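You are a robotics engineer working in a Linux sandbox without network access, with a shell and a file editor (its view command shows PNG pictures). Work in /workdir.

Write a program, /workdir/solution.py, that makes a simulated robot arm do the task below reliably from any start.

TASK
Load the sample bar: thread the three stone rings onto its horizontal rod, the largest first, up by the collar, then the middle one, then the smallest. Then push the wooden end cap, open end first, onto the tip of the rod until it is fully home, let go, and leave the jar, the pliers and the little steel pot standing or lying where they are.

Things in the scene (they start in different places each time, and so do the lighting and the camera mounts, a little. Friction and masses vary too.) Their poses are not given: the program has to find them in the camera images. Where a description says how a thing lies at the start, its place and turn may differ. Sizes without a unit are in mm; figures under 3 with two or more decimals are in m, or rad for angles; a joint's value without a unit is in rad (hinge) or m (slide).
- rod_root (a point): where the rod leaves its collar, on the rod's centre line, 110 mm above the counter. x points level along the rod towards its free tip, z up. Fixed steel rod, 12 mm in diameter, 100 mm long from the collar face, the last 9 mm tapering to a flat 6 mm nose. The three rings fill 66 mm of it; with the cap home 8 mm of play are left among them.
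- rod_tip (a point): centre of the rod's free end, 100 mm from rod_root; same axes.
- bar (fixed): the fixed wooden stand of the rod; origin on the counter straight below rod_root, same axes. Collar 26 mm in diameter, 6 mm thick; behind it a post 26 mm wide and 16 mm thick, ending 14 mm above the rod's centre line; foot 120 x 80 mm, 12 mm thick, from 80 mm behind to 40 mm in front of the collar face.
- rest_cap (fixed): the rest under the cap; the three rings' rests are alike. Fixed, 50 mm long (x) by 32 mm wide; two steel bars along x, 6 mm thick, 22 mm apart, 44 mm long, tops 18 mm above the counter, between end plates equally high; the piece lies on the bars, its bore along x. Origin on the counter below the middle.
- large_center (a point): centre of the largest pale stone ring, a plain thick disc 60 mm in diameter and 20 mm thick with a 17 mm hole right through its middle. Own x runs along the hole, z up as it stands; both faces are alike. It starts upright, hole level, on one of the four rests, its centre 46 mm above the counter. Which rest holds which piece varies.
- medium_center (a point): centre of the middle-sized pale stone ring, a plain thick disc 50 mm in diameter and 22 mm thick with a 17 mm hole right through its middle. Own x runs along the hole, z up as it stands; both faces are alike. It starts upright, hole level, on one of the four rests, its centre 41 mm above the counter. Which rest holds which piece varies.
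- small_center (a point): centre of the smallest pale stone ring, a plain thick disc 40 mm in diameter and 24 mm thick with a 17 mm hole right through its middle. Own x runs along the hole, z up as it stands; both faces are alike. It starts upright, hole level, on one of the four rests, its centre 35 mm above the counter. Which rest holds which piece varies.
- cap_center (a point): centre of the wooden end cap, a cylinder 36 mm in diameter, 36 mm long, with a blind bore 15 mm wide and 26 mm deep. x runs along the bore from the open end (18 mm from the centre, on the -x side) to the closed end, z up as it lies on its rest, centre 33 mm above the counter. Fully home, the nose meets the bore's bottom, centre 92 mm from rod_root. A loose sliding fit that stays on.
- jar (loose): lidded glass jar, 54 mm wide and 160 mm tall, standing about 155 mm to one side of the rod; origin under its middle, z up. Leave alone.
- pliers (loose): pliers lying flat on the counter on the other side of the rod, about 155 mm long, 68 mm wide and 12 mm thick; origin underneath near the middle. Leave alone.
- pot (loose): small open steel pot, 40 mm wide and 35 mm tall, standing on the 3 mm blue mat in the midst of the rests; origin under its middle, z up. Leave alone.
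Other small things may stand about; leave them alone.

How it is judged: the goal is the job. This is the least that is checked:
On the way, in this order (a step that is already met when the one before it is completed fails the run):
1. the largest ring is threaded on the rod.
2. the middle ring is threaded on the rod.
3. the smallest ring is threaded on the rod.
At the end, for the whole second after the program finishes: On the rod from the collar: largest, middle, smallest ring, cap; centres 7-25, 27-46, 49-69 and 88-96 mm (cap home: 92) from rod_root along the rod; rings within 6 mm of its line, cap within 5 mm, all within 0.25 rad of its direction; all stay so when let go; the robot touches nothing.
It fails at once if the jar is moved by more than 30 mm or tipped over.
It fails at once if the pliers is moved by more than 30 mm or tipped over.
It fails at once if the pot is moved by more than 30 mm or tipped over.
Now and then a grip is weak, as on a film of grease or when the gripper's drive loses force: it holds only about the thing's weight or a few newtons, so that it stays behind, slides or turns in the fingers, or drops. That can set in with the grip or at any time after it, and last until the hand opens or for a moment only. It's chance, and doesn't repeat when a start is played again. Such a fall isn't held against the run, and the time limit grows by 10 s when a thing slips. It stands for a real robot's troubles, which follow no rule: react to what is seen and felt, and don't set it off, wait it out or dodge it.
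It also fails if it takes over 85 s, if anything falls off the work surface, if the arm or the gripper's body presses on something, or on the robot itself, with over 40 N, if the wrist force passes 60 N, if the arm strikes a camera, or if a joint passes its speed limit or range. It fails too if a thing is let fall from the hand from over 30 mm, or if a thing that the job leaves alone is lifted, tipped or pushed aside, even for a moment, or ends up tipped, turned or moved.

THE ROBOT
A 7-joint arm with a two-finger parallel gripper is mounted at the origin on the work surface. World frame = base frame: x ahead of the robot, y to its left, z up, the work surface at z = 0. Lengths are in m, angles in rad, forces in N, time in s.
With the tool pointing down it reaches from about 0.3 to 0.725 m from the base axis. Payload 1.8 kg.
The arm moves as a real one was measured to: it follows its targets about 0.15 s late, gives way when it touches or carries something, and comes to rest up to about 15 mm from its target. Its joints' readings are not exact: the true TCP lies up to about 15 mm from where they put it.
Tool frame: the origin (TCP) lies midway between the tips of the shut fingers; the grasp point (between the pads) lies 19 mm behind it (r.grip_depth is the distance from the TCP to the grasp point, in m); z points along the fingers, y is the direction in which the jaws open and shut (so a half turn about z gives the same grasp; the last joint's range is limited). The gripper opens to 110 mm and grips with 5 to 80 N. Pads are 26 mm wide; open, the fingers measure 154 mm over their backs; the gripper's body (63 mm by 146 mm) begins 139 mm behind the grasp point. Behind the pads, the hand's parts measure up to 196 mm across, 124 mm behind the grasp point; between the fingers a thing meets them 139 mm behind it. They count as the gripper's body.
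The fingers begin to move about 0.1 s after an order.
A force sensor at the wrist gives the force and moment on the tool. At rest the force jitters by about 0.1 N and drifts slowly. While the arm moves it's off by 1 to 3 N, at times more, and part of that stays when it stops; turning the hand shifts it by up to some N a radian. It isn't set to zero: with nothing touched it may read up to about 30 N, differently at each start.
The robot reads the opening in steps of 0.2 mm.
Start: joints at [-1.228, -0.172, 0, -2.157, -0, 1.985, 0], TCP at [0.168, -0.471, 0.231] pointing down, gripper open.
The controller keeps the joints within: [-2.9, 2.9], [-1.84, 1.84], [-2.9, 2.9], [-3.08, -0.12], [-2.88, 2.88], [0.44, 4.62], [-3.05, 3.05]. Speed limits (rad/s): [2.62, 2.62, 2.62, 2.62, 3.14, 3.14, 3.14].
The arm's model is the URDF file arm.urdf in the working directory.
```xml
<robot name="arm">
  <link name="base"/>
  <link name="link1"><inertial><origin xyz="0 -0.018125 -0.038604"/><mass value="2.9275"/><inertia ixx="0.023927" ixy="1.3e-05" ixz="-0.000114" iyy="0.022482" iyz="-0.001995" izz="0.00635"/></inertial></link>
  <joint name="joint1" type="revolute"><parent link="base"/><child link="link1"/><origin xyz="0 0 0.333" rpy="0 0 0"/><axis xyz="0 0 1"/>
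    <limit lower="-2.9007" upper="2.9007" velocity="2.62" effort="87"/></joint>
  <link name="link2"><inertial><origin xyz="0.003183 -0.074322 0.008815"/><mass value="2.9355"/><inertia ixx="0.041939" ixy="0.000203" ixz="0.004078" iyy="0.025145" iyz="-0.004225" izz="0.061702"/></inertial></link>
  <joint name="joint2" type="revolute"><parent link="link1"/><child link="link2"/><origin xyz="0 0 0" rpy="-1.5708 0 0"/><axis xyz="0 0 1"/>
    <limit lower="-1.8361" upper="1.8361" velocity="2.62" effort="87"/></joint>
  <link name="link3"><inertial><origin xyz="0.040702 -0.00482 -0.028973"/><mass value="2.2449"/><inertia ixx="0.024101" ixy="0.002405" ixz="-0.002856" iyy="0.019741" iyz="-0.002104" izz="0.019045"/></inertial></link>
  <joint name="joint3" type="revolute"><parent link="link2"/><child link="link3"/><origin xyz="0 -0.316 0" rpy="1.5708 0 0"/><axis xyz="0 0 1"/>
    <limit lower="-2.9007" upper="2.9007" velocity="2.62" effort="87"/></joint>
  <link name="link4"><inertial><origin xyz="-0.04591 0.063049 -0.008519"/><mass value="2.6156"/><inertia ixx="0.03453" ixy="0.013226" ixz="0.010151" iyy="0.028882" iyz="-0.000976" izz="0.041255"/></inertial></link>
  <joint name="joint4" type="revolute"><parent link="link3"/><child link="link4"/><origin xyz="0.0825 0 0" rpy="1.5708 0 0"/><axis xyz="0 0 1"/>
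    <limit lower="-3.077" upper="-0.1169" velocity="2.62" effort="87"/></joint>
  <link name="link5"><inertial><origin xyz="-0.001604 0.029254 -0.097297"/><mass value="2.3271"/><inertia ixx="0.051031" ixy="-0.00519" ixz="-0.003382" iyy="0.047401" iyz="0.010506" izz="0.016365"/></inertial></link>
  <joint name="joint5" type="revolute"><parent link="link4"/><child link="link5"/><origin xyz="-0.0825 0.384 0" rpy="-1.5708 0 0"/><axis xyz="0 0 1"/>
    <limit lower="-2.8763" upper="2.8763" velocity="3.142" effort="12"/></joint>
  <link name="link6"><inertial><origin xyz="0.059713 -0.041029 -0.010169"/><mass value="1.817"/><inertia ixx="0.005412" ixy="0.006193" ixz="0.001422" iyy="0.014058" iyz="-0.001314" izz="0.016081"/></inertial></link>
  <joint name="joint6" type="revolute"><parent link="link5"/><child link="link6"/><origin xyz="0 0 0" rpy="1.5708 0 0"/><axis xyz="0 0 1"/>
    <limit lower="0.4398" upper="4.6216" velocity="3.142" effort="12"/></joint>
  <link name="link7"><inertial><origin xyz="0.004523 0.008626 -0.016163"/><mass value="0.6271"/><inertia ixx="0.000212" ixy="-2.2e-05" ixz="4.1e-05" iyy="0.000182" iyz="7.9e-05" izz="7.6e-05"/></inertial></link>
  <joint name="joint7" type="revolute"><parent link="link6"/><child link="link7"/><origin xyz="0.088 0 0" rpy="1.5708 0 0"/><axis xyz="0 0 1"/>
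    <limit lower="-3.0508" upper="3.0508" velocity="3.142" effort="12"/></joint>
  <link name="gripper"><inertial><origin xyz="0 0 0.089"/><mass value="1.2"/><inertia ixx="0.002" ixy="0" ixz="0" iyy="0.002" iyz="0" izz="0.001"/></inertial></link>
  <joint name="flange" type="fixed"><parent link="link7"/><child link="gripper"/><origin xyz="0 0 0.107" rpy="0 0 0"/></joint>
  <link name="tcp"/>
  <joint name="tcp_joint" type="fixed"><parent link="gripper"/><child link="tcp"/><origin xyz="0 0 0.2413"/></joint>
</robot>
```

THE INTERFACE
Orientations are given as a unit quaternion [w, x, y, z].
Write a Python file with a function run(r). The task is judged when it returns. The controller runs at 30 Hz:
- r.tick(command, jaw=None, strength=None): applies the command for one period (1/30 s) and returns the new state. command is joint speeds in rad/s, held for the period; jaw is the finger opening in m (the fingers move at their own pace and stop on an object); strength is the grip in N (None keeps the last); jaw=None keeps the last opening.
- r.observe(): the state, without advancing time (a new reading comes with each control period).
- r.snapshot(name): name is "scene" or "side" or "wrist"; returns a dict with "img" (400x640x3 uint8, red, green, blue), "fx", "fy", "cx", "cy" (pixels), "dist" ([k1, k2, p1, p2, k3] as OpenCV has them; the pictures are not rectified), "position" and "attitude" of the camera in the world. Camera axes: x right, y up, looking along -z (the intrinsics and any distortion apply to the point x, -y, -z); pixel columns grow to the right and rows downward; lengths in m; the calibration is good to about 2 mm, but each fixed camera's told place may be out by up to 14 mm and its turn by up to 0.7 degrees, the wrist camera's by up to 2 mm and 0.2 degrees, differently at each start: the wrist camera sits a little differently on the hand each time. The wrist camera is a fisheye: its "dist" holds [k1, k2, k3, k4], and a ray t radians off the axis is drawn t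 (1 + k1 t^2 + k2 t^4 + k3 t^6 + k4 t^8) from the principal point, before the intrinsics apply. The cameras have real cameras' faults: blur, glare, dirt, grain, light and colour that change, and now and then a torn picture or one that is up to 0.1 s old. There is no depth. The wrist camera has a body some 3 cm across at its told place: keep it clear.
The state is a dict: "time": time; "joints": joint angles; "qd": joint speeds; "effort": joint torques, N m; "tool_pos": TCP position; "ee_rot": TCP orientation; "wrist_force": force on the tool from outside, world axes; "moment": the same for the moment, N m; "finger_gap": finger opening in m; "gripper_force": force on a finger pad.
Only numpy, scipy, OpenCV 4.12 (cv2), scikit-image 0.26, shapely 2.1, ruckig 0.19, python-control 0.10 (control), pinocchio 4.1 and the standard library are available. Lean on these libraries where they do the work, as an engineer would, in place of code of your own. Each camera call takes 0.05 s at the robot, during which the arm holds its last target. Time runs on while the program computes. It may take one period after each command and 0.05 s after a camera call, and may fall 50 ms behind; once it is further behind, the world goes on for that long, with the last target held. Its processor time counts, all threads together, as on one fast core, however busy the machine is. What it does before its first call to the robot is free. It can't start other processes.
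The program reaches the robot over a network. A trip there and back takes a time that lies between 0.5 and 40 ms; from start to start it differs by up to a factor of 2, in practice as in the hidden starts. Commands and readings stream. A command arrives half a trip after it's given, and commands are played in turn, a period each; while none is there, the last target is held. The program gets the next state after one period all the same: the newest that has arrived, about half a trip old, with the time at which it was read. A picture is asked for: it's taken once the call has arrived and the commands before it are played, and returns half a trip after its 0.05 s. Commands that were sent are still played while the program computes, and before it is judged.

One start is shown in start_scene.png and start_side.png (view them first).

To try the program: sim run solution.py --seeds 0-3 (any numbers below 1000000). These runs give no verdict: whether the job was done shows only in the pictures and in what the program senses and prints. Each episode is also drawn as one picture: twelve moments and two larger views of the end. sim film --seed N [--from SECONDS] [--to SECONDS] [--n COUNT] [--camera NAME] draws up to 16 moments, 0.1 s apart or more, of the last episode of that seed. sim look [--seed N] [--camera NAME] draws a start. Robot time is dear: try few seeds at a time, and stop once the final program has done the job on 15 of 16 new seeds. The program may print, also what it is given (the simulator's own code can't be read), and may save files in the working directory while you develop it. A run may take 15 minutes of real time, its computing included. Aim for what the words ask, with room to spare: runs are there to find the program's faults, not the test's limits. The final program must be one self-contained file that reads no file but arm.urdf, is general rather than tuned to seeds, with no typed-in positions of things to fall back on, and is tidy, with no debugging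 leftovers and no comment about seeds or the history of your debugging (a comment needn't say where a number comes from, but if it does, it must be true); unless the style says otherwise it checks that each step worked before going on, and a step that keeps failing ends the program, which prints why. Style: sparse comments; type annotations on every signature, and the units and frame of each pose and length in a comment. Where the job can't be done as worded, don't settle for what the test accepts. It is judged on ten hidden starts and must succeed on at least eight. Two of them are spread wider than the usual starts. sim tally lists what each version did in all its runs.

```bash
cd /workdir; ls -la; sim --help; nproc; python3 --version
```

View /workdir/start_scene.png

View /workdir/start_side.png

```text
total 892
drwxr-xr-x  3 agent agent   4096 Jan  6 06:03 .
drwxr-xr-x 23 root  root    4096 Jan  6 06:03 ..
-rw-r--r--  1 agent agent   3548 Jan  1  1970 arm.urdf
drwxr-xr-x  2 agent agent   4096 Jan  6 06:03 pics
-rw-r--r--  1 agent agent 487725 Jan  1  1970 start_scene.png
-rw-r--r--  1 agent agent 401821 Jan  1  1970 start_side.png
usage: sim [-h] {run,look,film,tally} ...

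positional arguments:
  {run,look,film,tally}

options:
  -h, --help            show this help message and exit
4
Python 3.13.15
```

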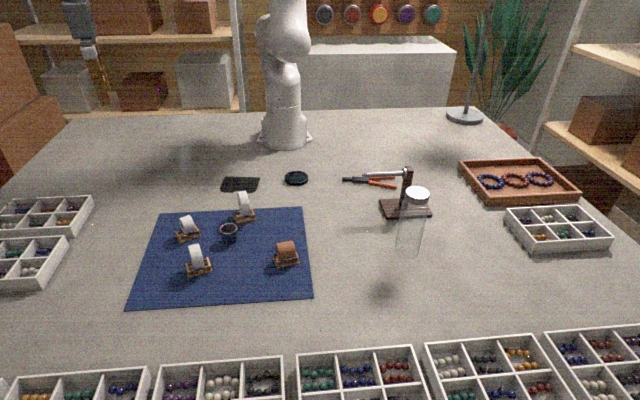

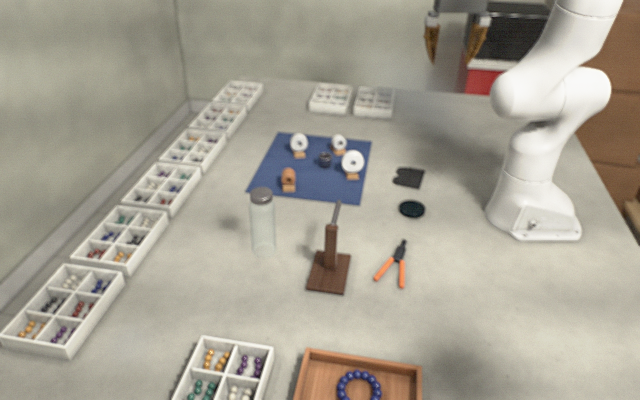

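```bash
cd /workdir; for c in run look film tally; do sim $c --help; done; ls pics; cat arm.urdf | head -5; sim tally; pip list 2>/dev/null
```

```bash
cd /workdir; time sim look --seed 1 --camera wrist;  sim look --seed 1; ls pics
```

```text
usage: sim run [-h] [--seeds SEEDS] [--film] program

positional arguments:
  program

options:
  -h, --help     show this help message and exit
  --seeds SEEDS
  --film
usage: sim look [-h] [--seed SEED] [--camera CAMERA]

options:
  -h, --help       show this help message and exit
  --seed SEED
  --camera CAMERA
usage: sim film [-h] [--seed SEED] [--from START] [--to STOP] [--n N]
                [--camera CAMERA]

options:
  -h, --help       show this help message and exit
  --seed SEED
  --from START
  --to STOP
  --n N
  --camera CAMERA
usage: sim tally [-h] [program]

positional arguments:
  program

options:
  -h, --help  show this help message and exit
<robot name="arm">
  <link name="base"/>
  <link name="link1"><inertial><origin xyz="0 -0.018125 -0.038604"/><mass value="2.9275"/><inertia ixx="0.023927" ixy="1.3e-05" ixz="-0.000114" iyy="0.022482" iyz="-0.001995" izz="0.00635"/></inertial></link>
  <joint name="joint1" type="revolute"><parent link="base"/><child link="link1"/><origin xyz="0 0 0.333" rpy="0 0 0"/><axis xyz="0 0 1"/>
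    <limit lower="-2.9007" upper="2.9007" velocity="2.62" effort="87"/></joint>
no runs yet
```

```text
picture: /workdir/pics/look_1.png
picture: /workdir/pics/look_2.png
look_1.png
look_2.png

real	0m6.974s
user	0m0.027s
sys	0m0.011s
```

View /workdir/pics/look_1.png

View /workdir/pics/look_2.png

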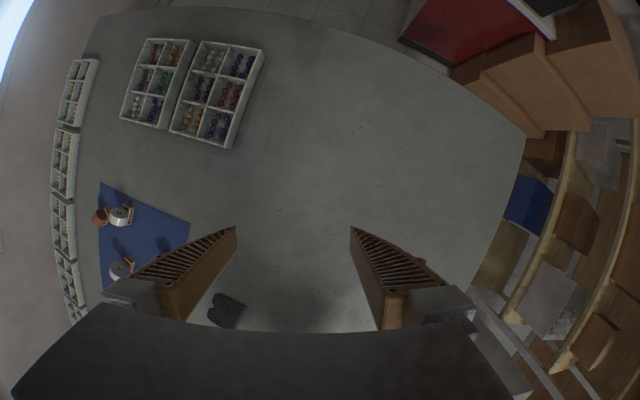

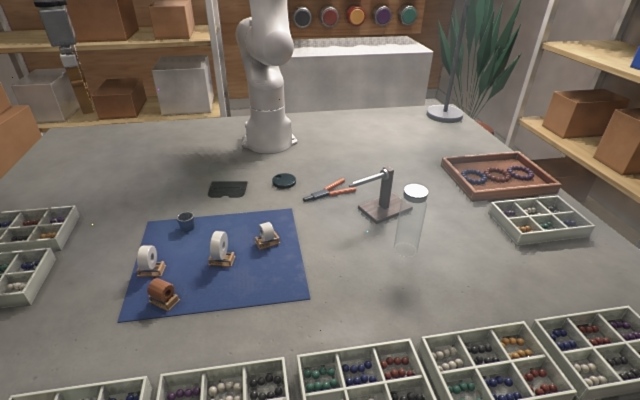

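```bash
cd /workdir; for s in 2 3 4 5 6 7; do sim look --seed $s --camera scene; done
cat > probe0.py <<'E'
import numpy as np, pickle
def run(r):
    s=r.observe(); print(s, r.grip_depth, [a for a in dir(r) if not a.startswith('_')])
    for n in ('scene','side','wrist'):
        d=r.snapshot(n); print(n,{k:v for k,v in d.items() if k!='img'}, r.observe()['time'])
E
sim run probe0.py --seeds 0
python3 -c "
import cv2,numpy as np
I=[cv2.imread(f'pics/look_{i}.png') for i in range(3,9)]
cv2.imwrite('m.png',np.vstack([np.hstack(I[i:i+2]) for i in (0,2,4)]))"
```

View /workdir/m.png

```text
picture: /workdir/pics/look_3.png
picture: /workdir/pics/look_4.png
picture: /workdir/pics/look_5.png
picture: /workdir/pics/look_6.png
picture: /workdir/pics/look_7.png
picture: /workdir/pics/look_8.png
seed 0: ran (1.46 s)
  peaks (forces smoothed over 0.04 s; joint_speed as a share of its limit): {'wrist_N': 0.04, 'joint_speed': 0.0}
  printed:
    {'time': 0.0, 'joints': array([-1.22800475e+00, -1.72670659e-01,  8.94628894e-06, -2.15975499e+00,
           -1.56055903e-07,  1.98541048e+00,  8.90207668e-06]), 'qd': array([-3.34990623e-03, -1.18874135e-03, -2.33833934e-03, -7.56980927e-05,
            1.77236115e-03,  4.80659567e-03,  4.35878681e-04]), 'effort': array([-1.33825326e-02, -2.72560116e+01, -1.59387315e-01,  2.56162964e+01,
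            7.66593828e-01,  2.75905470e+00,  3.69511514e-02]), 'tool_pos': array([ 0.16771391, -0.46993119,  0.23020551]), 'ee_rot': array([-4.81497762e-04,  8.17348334e-01, -5.76143211e-01, -6.84549863e-04]), 'wrist_force': array([  3.60364589,   6.76342659, -11.31835524]), 'moment': array([ 0.21227482, -0.00788357,  0.06110813]), 'gripper_force': 0.0, 'finger_gap': 0.11051699999999999} 0.0189 ['MotionError', 'grip_depth', 'observe', 'snapshot', 'tick']
    scene {'fx': 388.57, 'fy': 388.52, 'cx': 314.81, 'cy': 204.15, 'dist': array([-0.04981,  0.05189, -0.00034,  0.00079, -0.01515]), 'position': array([ 1.19952033, -0.03447124,  0.6221268 ]), 'attitude': array([0.66940975, 0.34102691, 0.2935004 , 0.5911419 ])} 0.05
    side {'fx': 489.59, 'fy': 489.59, 'cx': 316.41, 'cy': 177.19, 'dist': array([0., 0., 0., 0., 0.]), 'position': array([0.34368901, 1.04923595, 0.72607149]), 'attitude': array([-0.08186336, -0.03239961,  0.47897894,  0.87340016])} 0.1083
    wrist {'fx': 246.16, 'fy': 246.18400000000003, 'cx': 312.924, 'cy': 212.57600000000002, 'dist': array([-0.02315,  0.0018 , -0.00017, -0.00064]), 'position': array([ 0.17690066, -0.54892961,  0.45248289]), 'attitude': array([-0.16877057,  0.02047054, -0.11596008,  0.9785963 ])} 0.1583
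1 run
```

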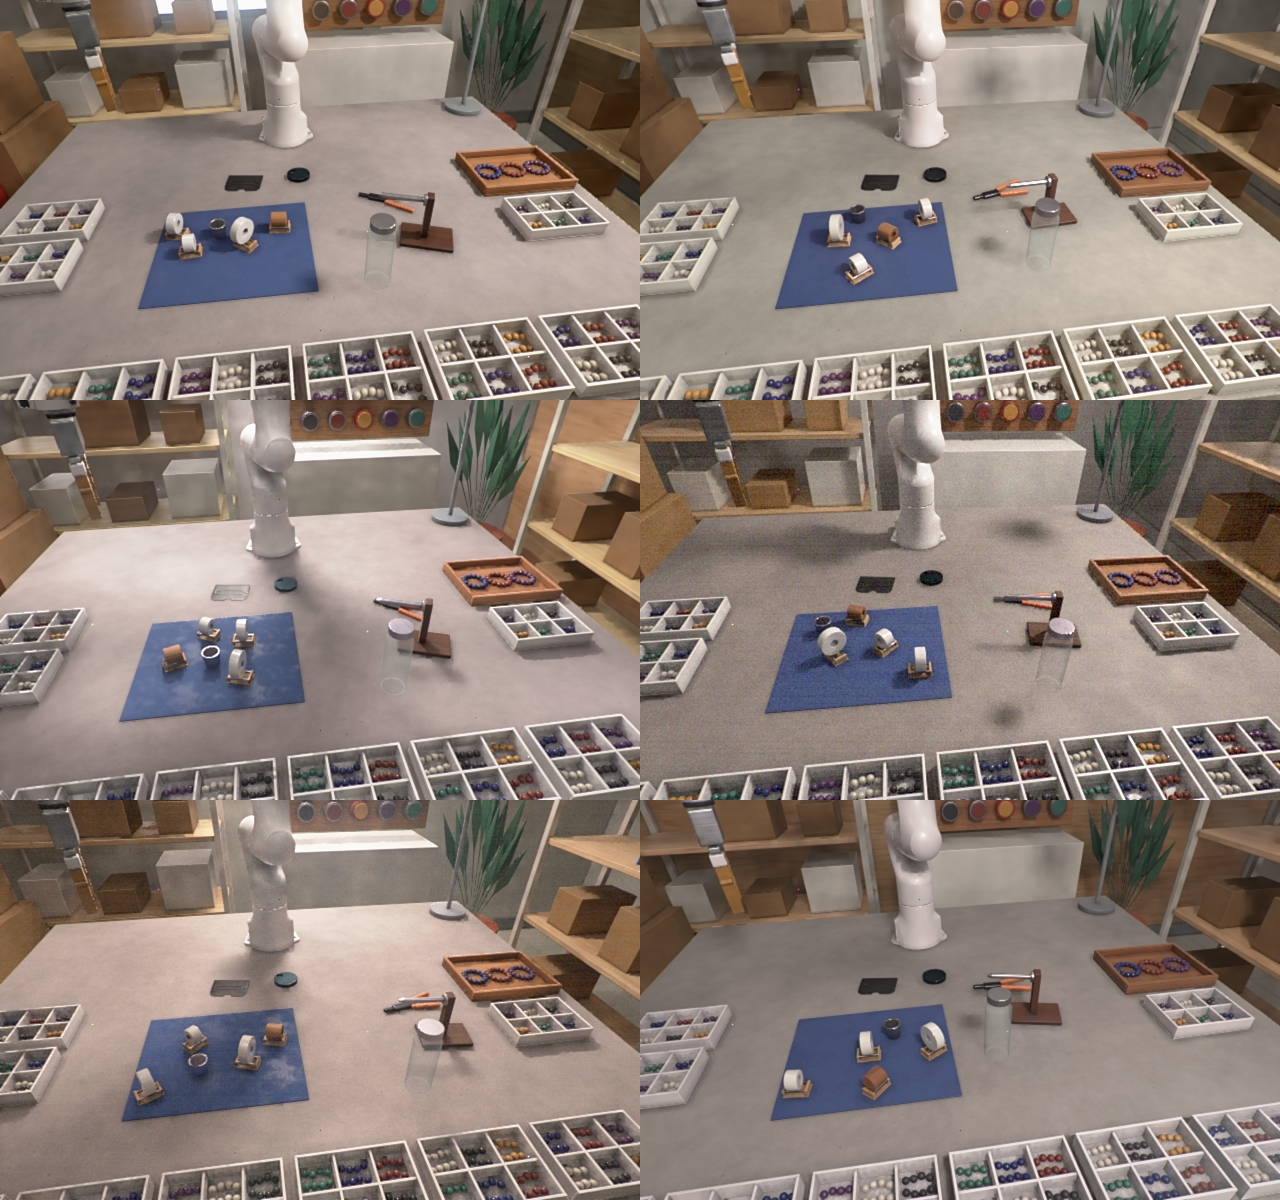

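```bash
cd /workdir; mkdir -p data; cat > probe1.py <<'E'
import numpy as np, pickle, pinocchio as pin, time, os
from scipy.spatial.transform import Rotation as Rot
M=pin.buildModelFromUrdf('arm.urdf'); D=M.createData(); F=M.getFrameId('tcp')
def fk(q):
    pin.framesForwardKinematics(M,D,q); T=D.oMf[F]; return T.translation.copy(),T.rotation.copy()
def down(yaw,tilt=0): return Rot.from_euler('z',yaw).as_matrix()@Rot.from_euler('y',tilt).as_matrix()@np.diag([1.,-1,-1])
def ik(q,p,R):
    q=q.copy()
    for i in range(100):
        pp,RR=fk(q); e=np.r_[p-pp,pin.log3(R@RR.T)]
        J=pin.computeFrameJacobian(M,D,q,F,pin.LOCAL_WORLD_ALIGNED)
        Ji=J.T@np.linalg.inv(J@J.T+1e-5*np.eye(6))
        n=np.zeros(7); n[2]=-q[2]
        d=Ji@e+0.5*(np.eye(7)-Ji@J)@n
        q+=d*min(1,0.3/np.abs(d).max())
    return q
def run(r):
    s=r.observe(); qc=s['joints'].copy(); log=[]; shots=[]
    def tick(v,jaw=None):
        nonlocal qc
        s=r.tick(v,jaw); qc=qc+v/30; log.append((qc.copy(),s)); return s
    def go(p,R,T,jaw=None):
        q0=qc.copy(); q1=ik(qc,np.array(p),R); n=int(T*30)
        for i in range(1,n+1):
            u=i/n; u=u**3*(10-15*u+6*u*u); tick((q0+(q1-q0)*u-qc)*30,jaw)
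        for i in range(18): tick(np.zeros(7))
    def shot(n):
        d=r.snapshot(n); d['state']=r.observe(); d['name']=n; shots.append(d)
    for n in ('scene','side','wrist'): shot(n)
    h=np.pi/2
    go([.5,-.22,.2],down(h),2.2); shot('wrist'); shot('wrist');shot('scene');shot('side')
    go([.5,-.12,.12],down(h),1); shot('wrist')
    go([.48,0.0,.2],down(h),1); shot('wrist')
    go([.45,0.15,.2],down(h),1); shot('wrist')
    go([.45,0.25,.2],down(h),1); shot('wrist')
    go([.45,0.02,.12],down(h),1.5,0.05); shot('wrist');shot('scene');shot('side')
    pickle.dump((log,shots),open(f'data/p1_{time.time_ns()}.pkl','wb'))
E
time sim run probe1.py --seeds 0-2; ls data pics
```

```text
seed 0: ran (13.47 s, 0.13 s of it while the program computed)
  peaks (forces smoothed over 0.04 s; joint_speed as a share of its limit): {'wrist_N': 1.88, 'joint_speed': 0.53}
seed 1: ran (13.34 s)
  peaks (forces smoothed over 0.04 s; joint_speed as a share of its limit): {'wrist_N': 1.88, 'joint_speed': 0.53}
seed 2: ran (13.33 s)
  peaks (forces smoothed over 0.04 s; joint_speed as a share of its limit): {'wrist_N': 1.89, 'joint_speed': 0.53}
seed 0 drawn, picture: /workdir/pics/film_4_0.png
seed 1 drawn, picture: /workdir/pics/film_4_1.png
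seed 2 drawn, picture: /workdir/pics/film_4_2.png
3 run
data:
p1_1799215591623415145.pkl
p1_1799215592926813648.pkl
p1_1799215593086802711.pkl

pics:
film_4_0.png
film_4_1.png
film_4_2.png
look_1.png
look_2.png
look_3.png
look_4.png
look_5.png
look_6.png
look_7.png
look_8.png

real	0m27.650s
user	0m0.027s
sys	0m0.012s
```

```bash
cd /workdir; cat > an1.py <<'E'
import pickle,glob,numpy as np,cv2
from probe1 import *
np.set_printoptions(precision=4,suppress=True,linewidth=150)
def Q(q): return Rot.from_quat(q,scalar_first=True).as_matrix()
for k,f in enumerate(sorted(glob.glob('data/p1*'))):
    log,shots=pickle.load(open(f,'rb'))
    for d in shots:
        if d['name']!='wrist': continue
        s=d['state']; p,R=fk(s['joints'])
        i=np.argmin([abs(l[1]['time']-s['time']) for l in log]); pc,Rc=fk(log[i][0])
        print(round(s['time'],2),'fk-tool',(p-s['tool_pos'])*1e3,'cam',R.T@(d['position']-p)*1e3,np.degrees(pin.log3(R.T@Q(d['attitude'])@np.diag([1,-1,-1]))),'err',(p-pc)*1e3,np.degrees(pin.log3(R@Rc.T)),s['wrist_force'].round(1))
    W=[d['img'][...,::-1] for d in shots if d['name']=='wrist'][2:]
    cv2.imwrite(f'm{k}.png',np.vstack([np.hstack(W[i:i+2]) for i in (0,2,4)]))
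E
python3 an1.py
```

View /workdir/m0.png

View /workdir/pics/film_4_0.png

```text
0.16 fk-tool [ 0.0043  0.0015 -0.    ] cam [  77.118    17.9029 -222.4111] [-10.5799 -10.509   89.6209] err [-0.0155 -0.0036 -0.0034] [-0.      0.0002 -0.0052] [  3.5   6.8 -11.4]
3.01 fk-tool [ 0.0017  0.0038 -0.    ] cam [  77.1128   17.9026 -222.4087] [-10.5802 -10.5101  89.6244] err [-6.278   2.9554  0.1347] [ 0.1829  0.4872 -0.8989] [  3.3   5.8 -11.4]
3.06 fk-tool [ 0.0017  0.0038 -0.    ] cam [  77.1119   17.9015 -222.4095] [-10.5807 -10.5099  89.6231] err [-6.2802  2.9566  0.1337] [ 0.1831  0.4875 -0.897 ] [  3.2   5.7 -11.7]
4.82 fk-tool [0.001  0.0043 0.    ] cam [  77.1156   17.8985 -222.408 ] [-10.5805 -10.5101  89.6204] err [-2.1325 -0.4779 -2.625 ] [0.2802 1.1212 0.6893] [  3.1   5.9 -11.5]
6.47 fk-tool [ 0.      0.0048 -0.    ] cam [  77.1159   17.9009 -222.4078] [-10.5805 -10.5096  89.6206] err [ 5.7258 -1.4339 -1.9017] [-0.1396 -0.5362  0.6848] [  3.2   6.3 -11.4]
8.12 fk-tool [-0.0015  0.0046 -0.    ] cam [  77.1146   17.9026 -222.4017] [-10.5802 -10.5099  89.6206] err [ 8.2195  0.4127 -3.1047] [-0.0232 -0.4021  0.5694] [  3.3   6.1 -11.5]
9.78 fk-tool [-0.0022  0.004  -0.    ] cam [  77.1145   17.9007 -222.4085] [-10.5807 -10.5094  89.6212] err [ 2.0965 -0.1085 -1.2757] [ 0.3943 -0.8635  0.7516] [  3.    5.6 -11.4]
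11.93 fk-tool [-0.0002  0.0049  0.    ] cam [  77.1094   17.8997 -222.4097] [-10.5803 -10.5093  89.6217] err [-0.8905  1.5074 -2.598 ] [ 0.1079  1.3795 -0.793 ] [  3.    6.  -11.3]
0.16 fk-tool [0.0043 0.0015 0.    ] cam [  77.1153   17.9063 -222.4153] [-10.5801 -10.5087  89.621 ] err [-0.0194  0.0005 -0.0023] [ 0.0009  0.     -0.0062] [-0.4 -2.4 -9.7]
3.01 fk-tool [ 0.0017  0.0038 -0.    ] cam [  77.1173   17.9062 -222.4095] [-10.5796 -10.51    89.6239] err [-6.2844  2.9457  0.1396] [ 0.1828  0.4875 -0.9004] [ -0.3  -2.6 -10. ]
3.06 fk-tool [ 0.0017  0.0038 -0.    ] cam [  77.1109   17.9056 -222.4113] [-10.5804 -10.5098  89.6225] err [-6.2877  2.953   0.1375] [ 0.1832  0.4879 -0.8986] [-0.5 -2.5 -9.7]
4.82 fk-tool [0.001  0.0043 0.    ] cam [  77.1144   17.9039 -222.4168] [-10.581  -10.5092  89.6203] err [-2.1444 -0.4824 -2.6277] [0.2802 1.1228 0.688 ] [-0.1 -2.1 -9.5]
6.47 fk-tool [ 0.      0.0048 -0.    ] cam [  77.114    17.9003 -222.4071] [-10.5799 -10.5102  89.6201] err [ 5.7265 -1.4376 -1.8962] [-0.1396 -0.5363  0.6834] [-0.3 -2.5 -9.8]
8.12 fk-tool [-0.0015  0.0046 -0.    ] cam [  77.1068   17.9077 -222.4142] [-10.5813 -10.509   89.6212] err [ 8.209   0.4132 -3.1121] [-0.0234 -0.4     0.5689] [-0.4 -2.2 -9.8]
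9.78 fk-tool [-0.0022  0.004  -0.    ] cam [  77.1116   17.9066 -222.4119] [-10.5812 -10.5092  89.6211] err [ 2.089  -0.1135 -1.2739] [ 0.3941 -0.8623  0.7504] [-0.5 -2.6 -9.6]
11.93 fk-tool [-0.0002  0.0049  0.    ] cam [  77.1102   17.9027 -222.4085] [-10.58   -10.51    89.6209] err [-0.8934  1.5017 -2.5923] [ 0.108   1.3795 -0.7948] [-0.4 -2.6 -9.8]
0.16 fk-tool [0.0043 0.0015 0.    ] cam [  77.1134   17.9026 -222.4005] [-10.5818 -10.5098  89.6207] err [-0.0117 -0.0117  0.0112] [-0.0013 -0.0008 -0.0059] [ 1.  -6.5 -2.9]
3.02 fk-tool [ 0.0017  0.0038 -0.    ] cam [  77.1169   17.9057 -222.4084] [-10.58   -10.5102  89.6239] err [-6.2796  2.953   0.1411] [ 0.183   0.4871 -0.8998] [ 0.6 -5.5 -3.1]
3.07 fk-tool [ 0.0017  0.0038 -0.    ] cam [  77.1083   17.9007 -222.4032] [-10.5796 -10.5104  89.6228] err [-6.2745  2.9597  0.1465] [ 0.1828  0.4866 -0.8973] [ 0.4 -5.7 -2.9]
4.83 fk-tool [0.001  0.0043 0.    ] cam [  77.1182   17.9001 -222.4057] [-10.5797 -10.5099  89.6203] err [-2.1309 -0.4816 -2.616 ] [0.2797 1.121  0.6888] [ 0.7 -5.8 -3.1]
6.47 fk-tool [ 0.      0.0048 -0.    ] cam [  77.1179   17.9    -222.4127] [-10.5805 -10.5093  89.6209] err [ 5.7261 -1.4361 -1.9003] [-0.1398 -0.5357  0.6845] [ 0.7 -5.6 -2.9]
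8.13 fk-tool [-0.0015  0.0046 -0.    ] cam [  77.1085   17.9046 -222.4056] [-10.5804 -10.5101  89.6213] err [ 8.2184  0.4196 -3.1031] [-0.0231 -0.4019  0.5696] [ 0.9 -5.8 -2.7]
9.78 fk-tool [-0.0022  0.004  -0.    ] cam [  77.1129   17.9024 -222.4048] [-10.5806 -10.51    89.6212] err [ 2.0965 -0.1062 -1.2664] [ 0.3945 -0.8637  0.7512] [ 0.8 -5.8 -2.9]
11.94 fk-tool [-0.0002  0.0049  0.    ] cam [  77.112    17.901  -222.4119] [-10.5807 -10.5096  89.6213] err [-0.8914  1.5069 -2.5951] [ 0.1082  1.3798 -0.7939] [ 0.8 -5.9 -3. ]
```

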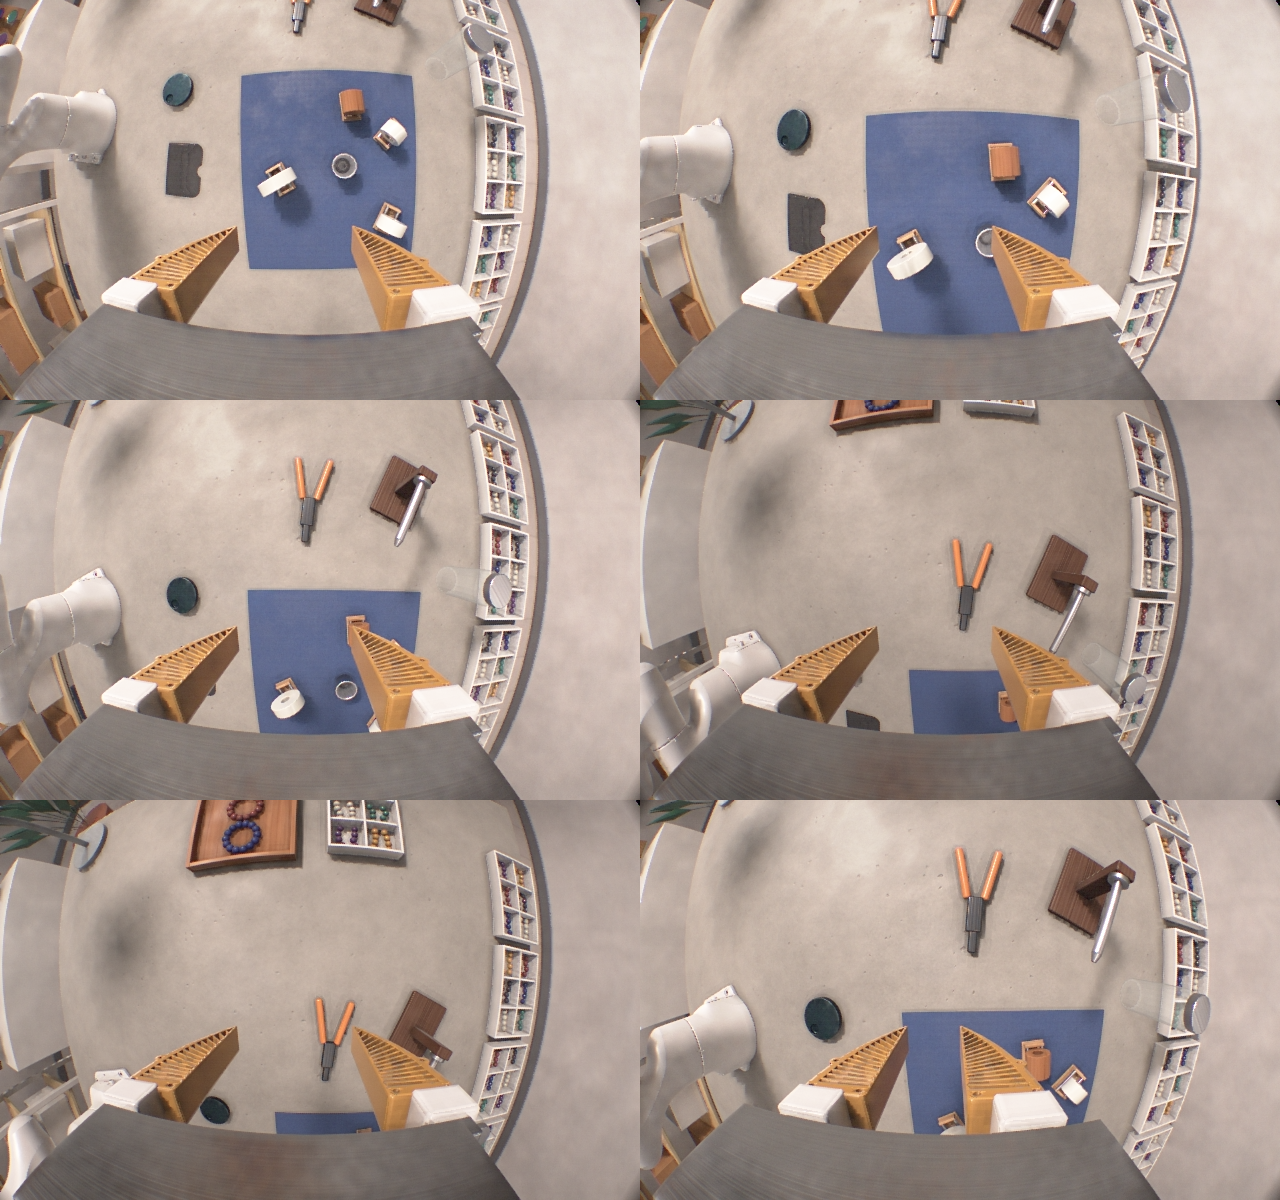

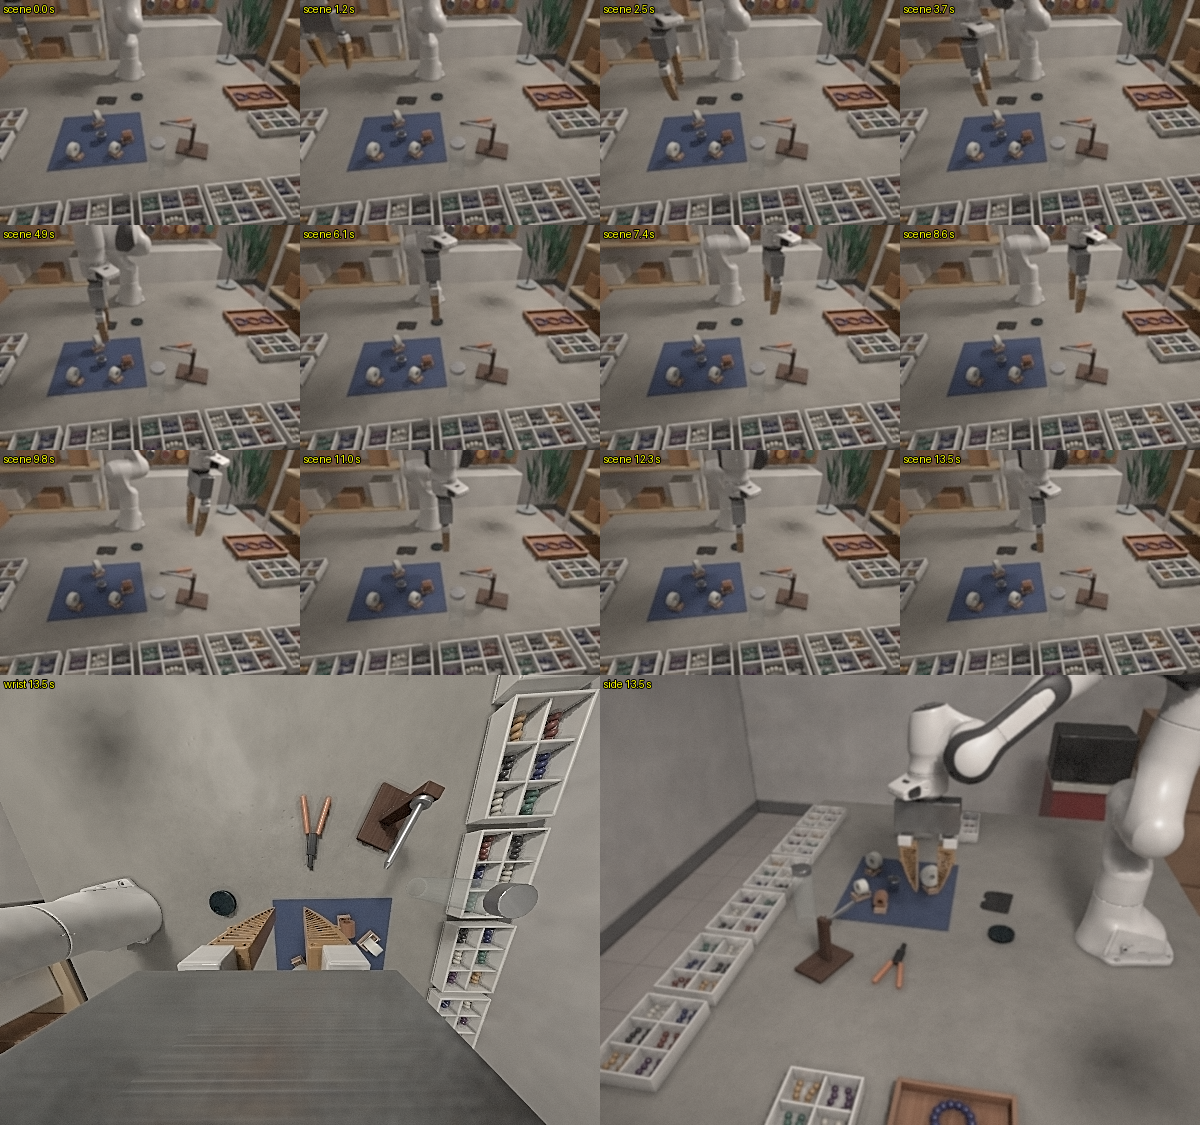

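```bash
cd /workdir; python3 -c "import matplotlib; print('mpl')"; cat > plot.py <<'E'
import numpy as np,cv2
def plot(panels,t,fn,W=1400,H=150):
    out=[]
    cols=[(255,0,0),(0,150,0),(0,0,255),(0,150,200),(200,0,200),(0,0,0),(120,120,120)]
    for name,Y in panels:
        Y=np.array(Y,float).reshape(len(t),-1); im=np.full((H,W,3),255,np.uint8); lo,hi=np.nanmin(Y),np.nanmax(Y)+1e-9
        X=((t-t[0])/(t[-1]-t[0])*(W-1))
        for s in range(int(np.ceil(t[0])),int(t[-1])+1):
            x=int((s-t[0])/(t[-1]-t[0])*(W-1)); cv2.line(im,(x,0),(x,H),(225,225,225)); cv2.putText(im,str(s),(x,H-3),0,.35,(0,0,0))
        y0=int(H-5-(0-lo)/(hi-lo)*(H-10)); cv2.line(im,(0,y0),(W,y0),(180,180,180))
        for k in range(Y.shape[1]): cv2.polylines(im,[np.c_[X,H-5-(Y[:,k]-lo)/(hi-lo)*(H-10)].astype(np.int32)],False,cols[k%7],1,cv2.LINE_AA)
        cv2.putText(im,f'{name} [{lo:.4g},{hi:.4g}]',(5,14),0,.5,(0,0,0)); im[-1]=0; out.append(im)
    cv2.imwrite(fn,np.vstack(out))
E
cat > an2.py <<'E'
import pickle,glob,numpy as np,cv2
from plot import plot
fs=sorted(glob.glob('data/p1*'))
log,shots=pickle.load(open(fs[1],'rb'))
t=np.array([l[1]['time'] for l in log]); qc=np.array([l[0] for l in log]); q=np.array([l[1]['joints'] for l in log]); qd=np.array([l[1]['qd'] for l in log])
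v=np.gradient(qc,axis=0)*30
plot([(f'j{j+1} err, .15*v',np.c_[qc[:,j]-q[:,j]-.15*v[:,j],.03*v[:,j]]) for j in range(7)]+[('F',[l[1]['wrist_force']-log[0][1]['wrist_force'] for l in log])],t,'p.png')
print(np.diff(t)[:20])
C=[]
for f in fs:
    log,shots=pickle.load(open(f,'rb'))
    W=[d['img'][...,::-1] for d in shots if d['name']=='wrist']
    C.append(np.hstack([cv2.resize(W[3][100:300,220:460],None,fx=3,fy=3,interpolation=cv2.INTER_CUBIC),cv2.resize(W[7][0:200,280:520],None,fx=3,fy=3,interpolation=cv2.INTER_CUBIC)]))
cv2.imwrite('m.png',np.vstack(C))
E
python3 an2.py
```

View /workdir/p.png

View /workdir/m.png

```text
mpl
[0.0333 0.0333 0.0334 0.0333 0.0333 0.0334 0.0333 0.0333 0.0334 0.0333
 0.0333 0.0334 0.0333 0.0333 0.0334 0.0333 0.0333 0.0334 0.0333 0.0333]
```

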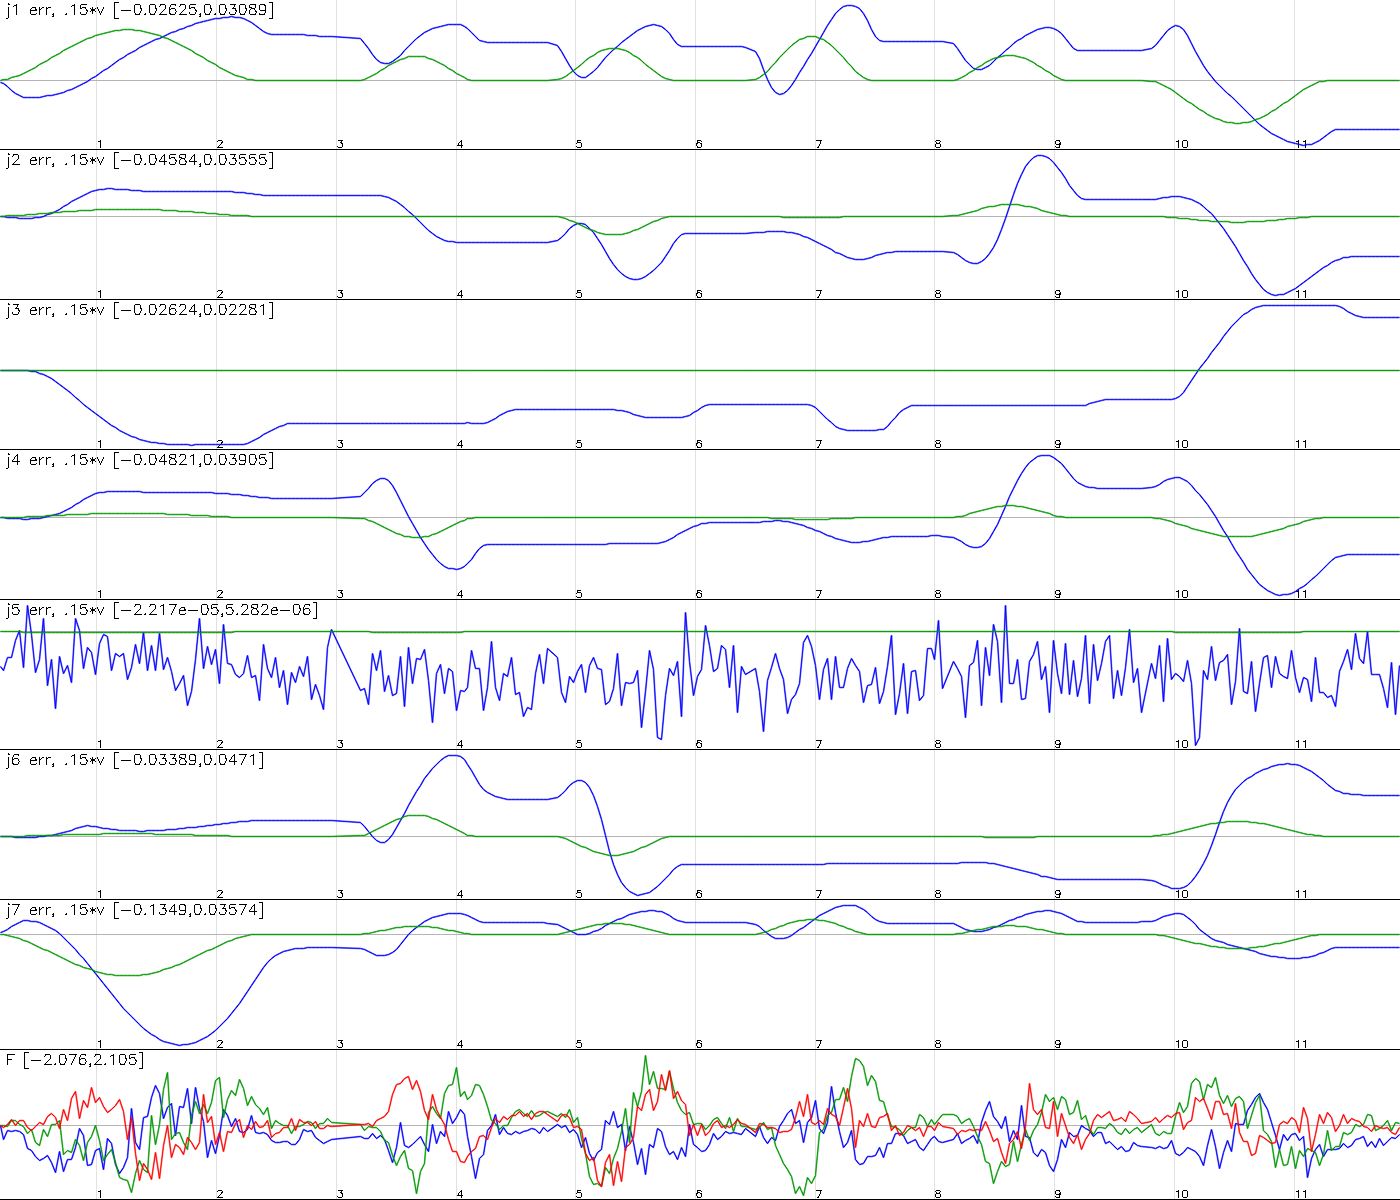

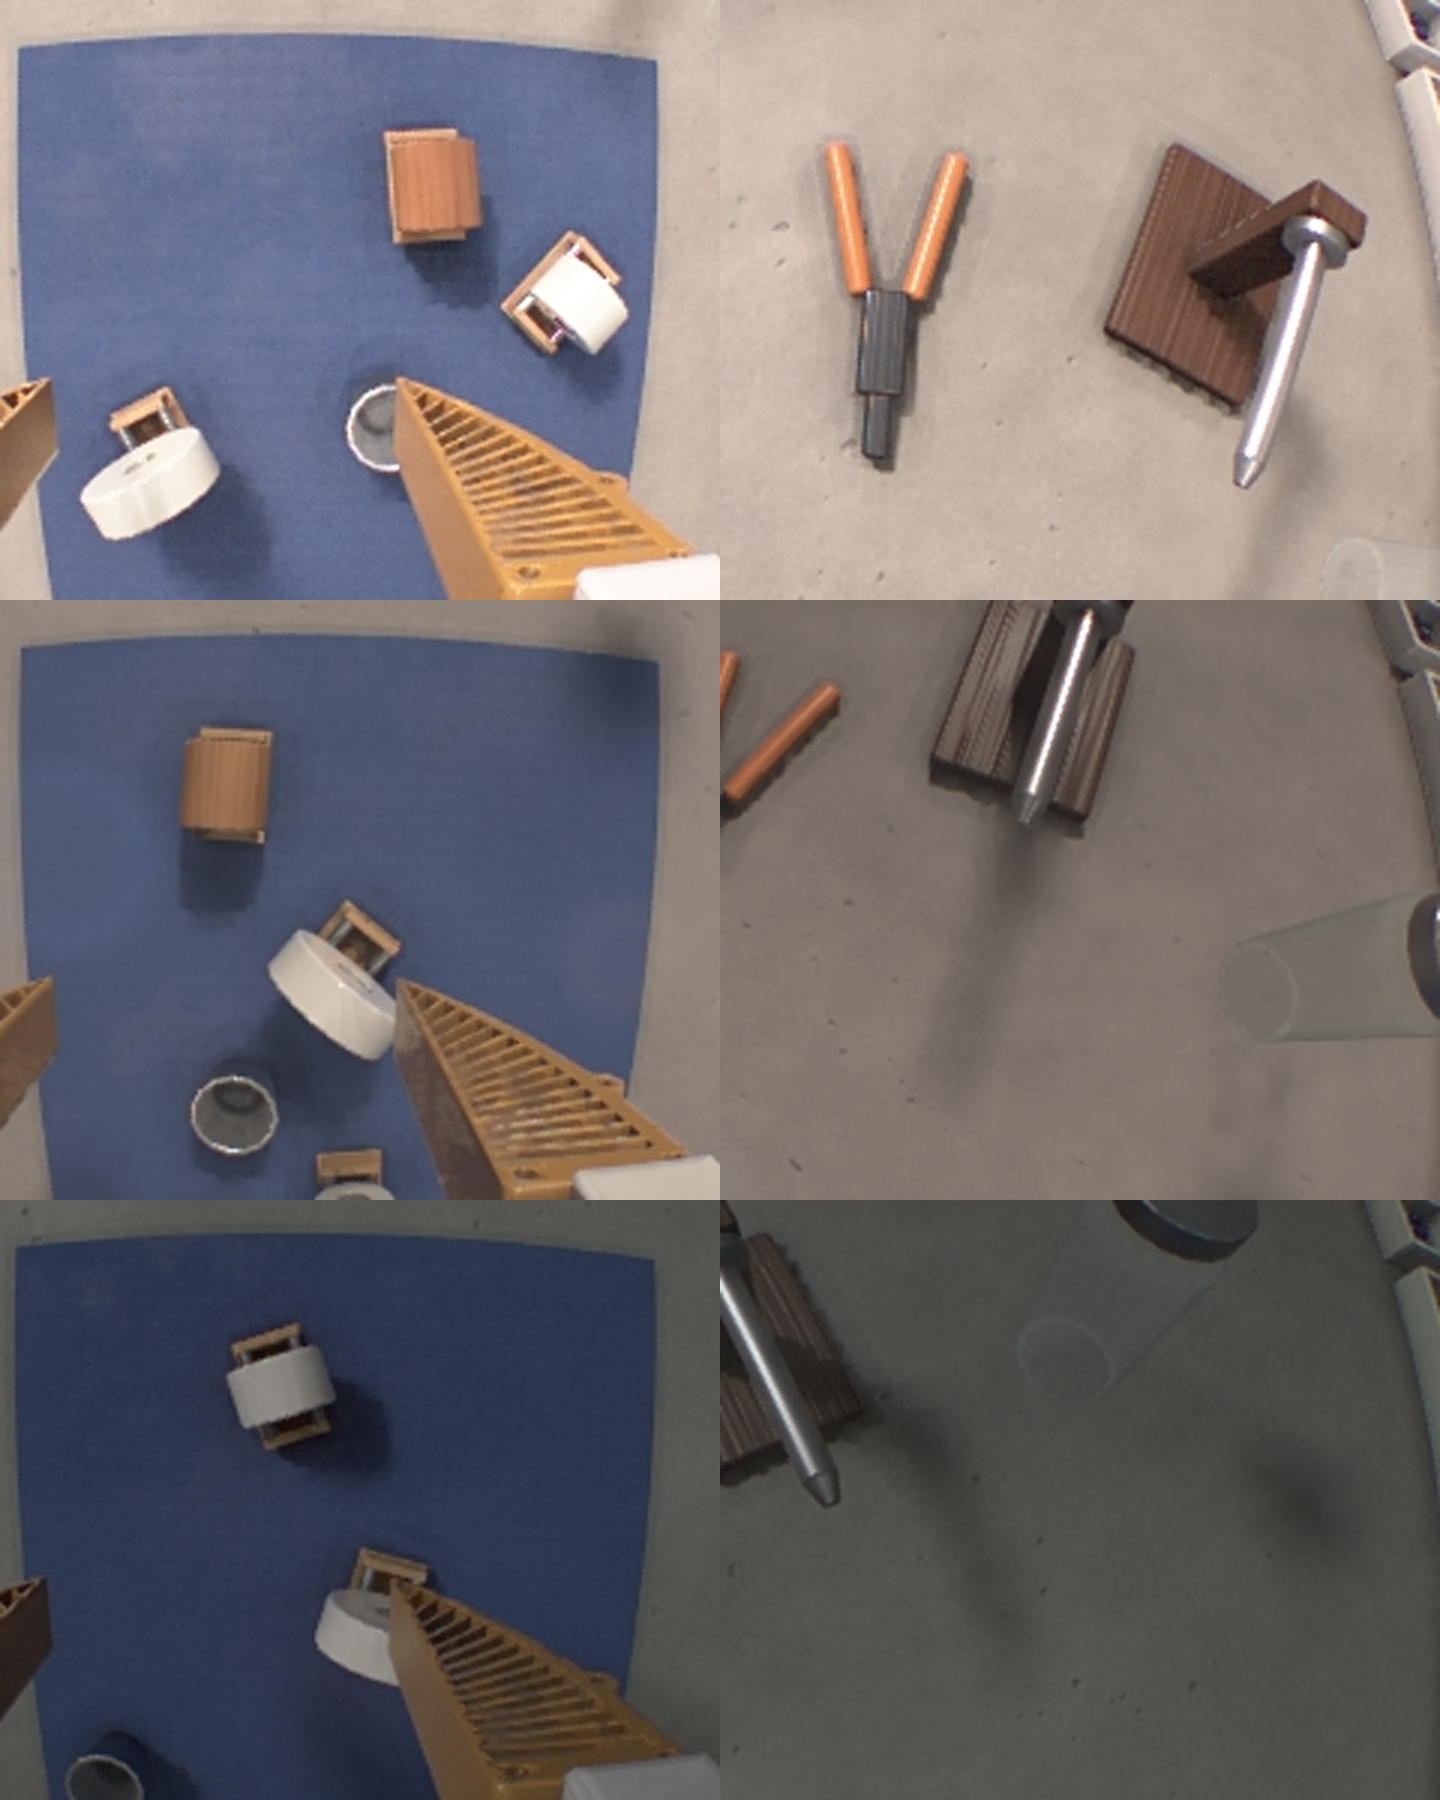

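```bash
cd /workdir; cat > an3.py <<'E'
import pickle,glob,numpy as np
import matplotlib; matplotlib.use('Agg'); import matplotlib.pyplot as plt
from probe1 import *
from scipy.optimize import least_squares
np.set_printoptions(precision=3,suppress=True,linewidth=150)
fs=sorted(glob.glob('data/p1*'))
log,shots=pickle.load(open(fs[1],'rb'))
t=np.array([l[1]['time'] for l in log]); qc=np.array([l[0] for l in log]); q=np.array([l[1]['joints'] for l in log]); qd=np.array([l[1]['qd'] for l in log]); ef=np.array([l[1]['effort'] for l in log])
g=np.array([pin.computeGeneralizedGravity(M,D,x).copy() for x in q]); J=np.array([pin.computeFrameJacobian(M,D,x,M.getFrameId('gripper'),pin.LOCAL_WORLD_ALIGNED) for x in q])
tau=ef-g
def model(p):
    e=np.array([np.interp(t-p[-1],t,qc[:,j]) for j in range(7)]).T-q
    Kx=np.repeat(p[14:16],3); Dx=np.repeat(p[16:18],3)
    return p[:7]*e-p[7:14]*qd+np.einsum('nij,ni->nj',J,Kx*np.einsum('nij,nj->ni',J,e)-Dx*np.einsum('nij,nj->ni',J,qd))+p[18:25]
p0=np.r_[40,30,50,25,35,25,10,4,6,5,5,3,2,1,400,15,37,2,np.zeros(7),.03]
s=least_squares(lambda p:np.r_[(model(p)-tau).ravel(),.01*(p-p0)/(abs(p0)+1)],p0); print(s.x, (model(s.x)-tau).std(0))
fig,ax=plt.subplots(7,1,figsize=(14,12))
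for j in range(7): ax[j].plot(t,tau[:,j],t,model(s.x)[:,j],t,qd[:,j]*2); ax[j].grid()
plt.tight_layout();plt.savefig('p.png')
E
python3 an3.py
```

View /workdir/p.png

```text
[ 39.689  26.958  50.176  24.96   62.932  25.055  10.235   5.535   6.109   5.505   5.933  -2.019   2.189   1.199 766.041  14.971  35.078   1.935
  -0.012  -0.321  -0.012   0.478   0.028   0.092   0.017   0.066] [0.055 0.038 0.052 0.041 0.016 0.021 0.017]
```

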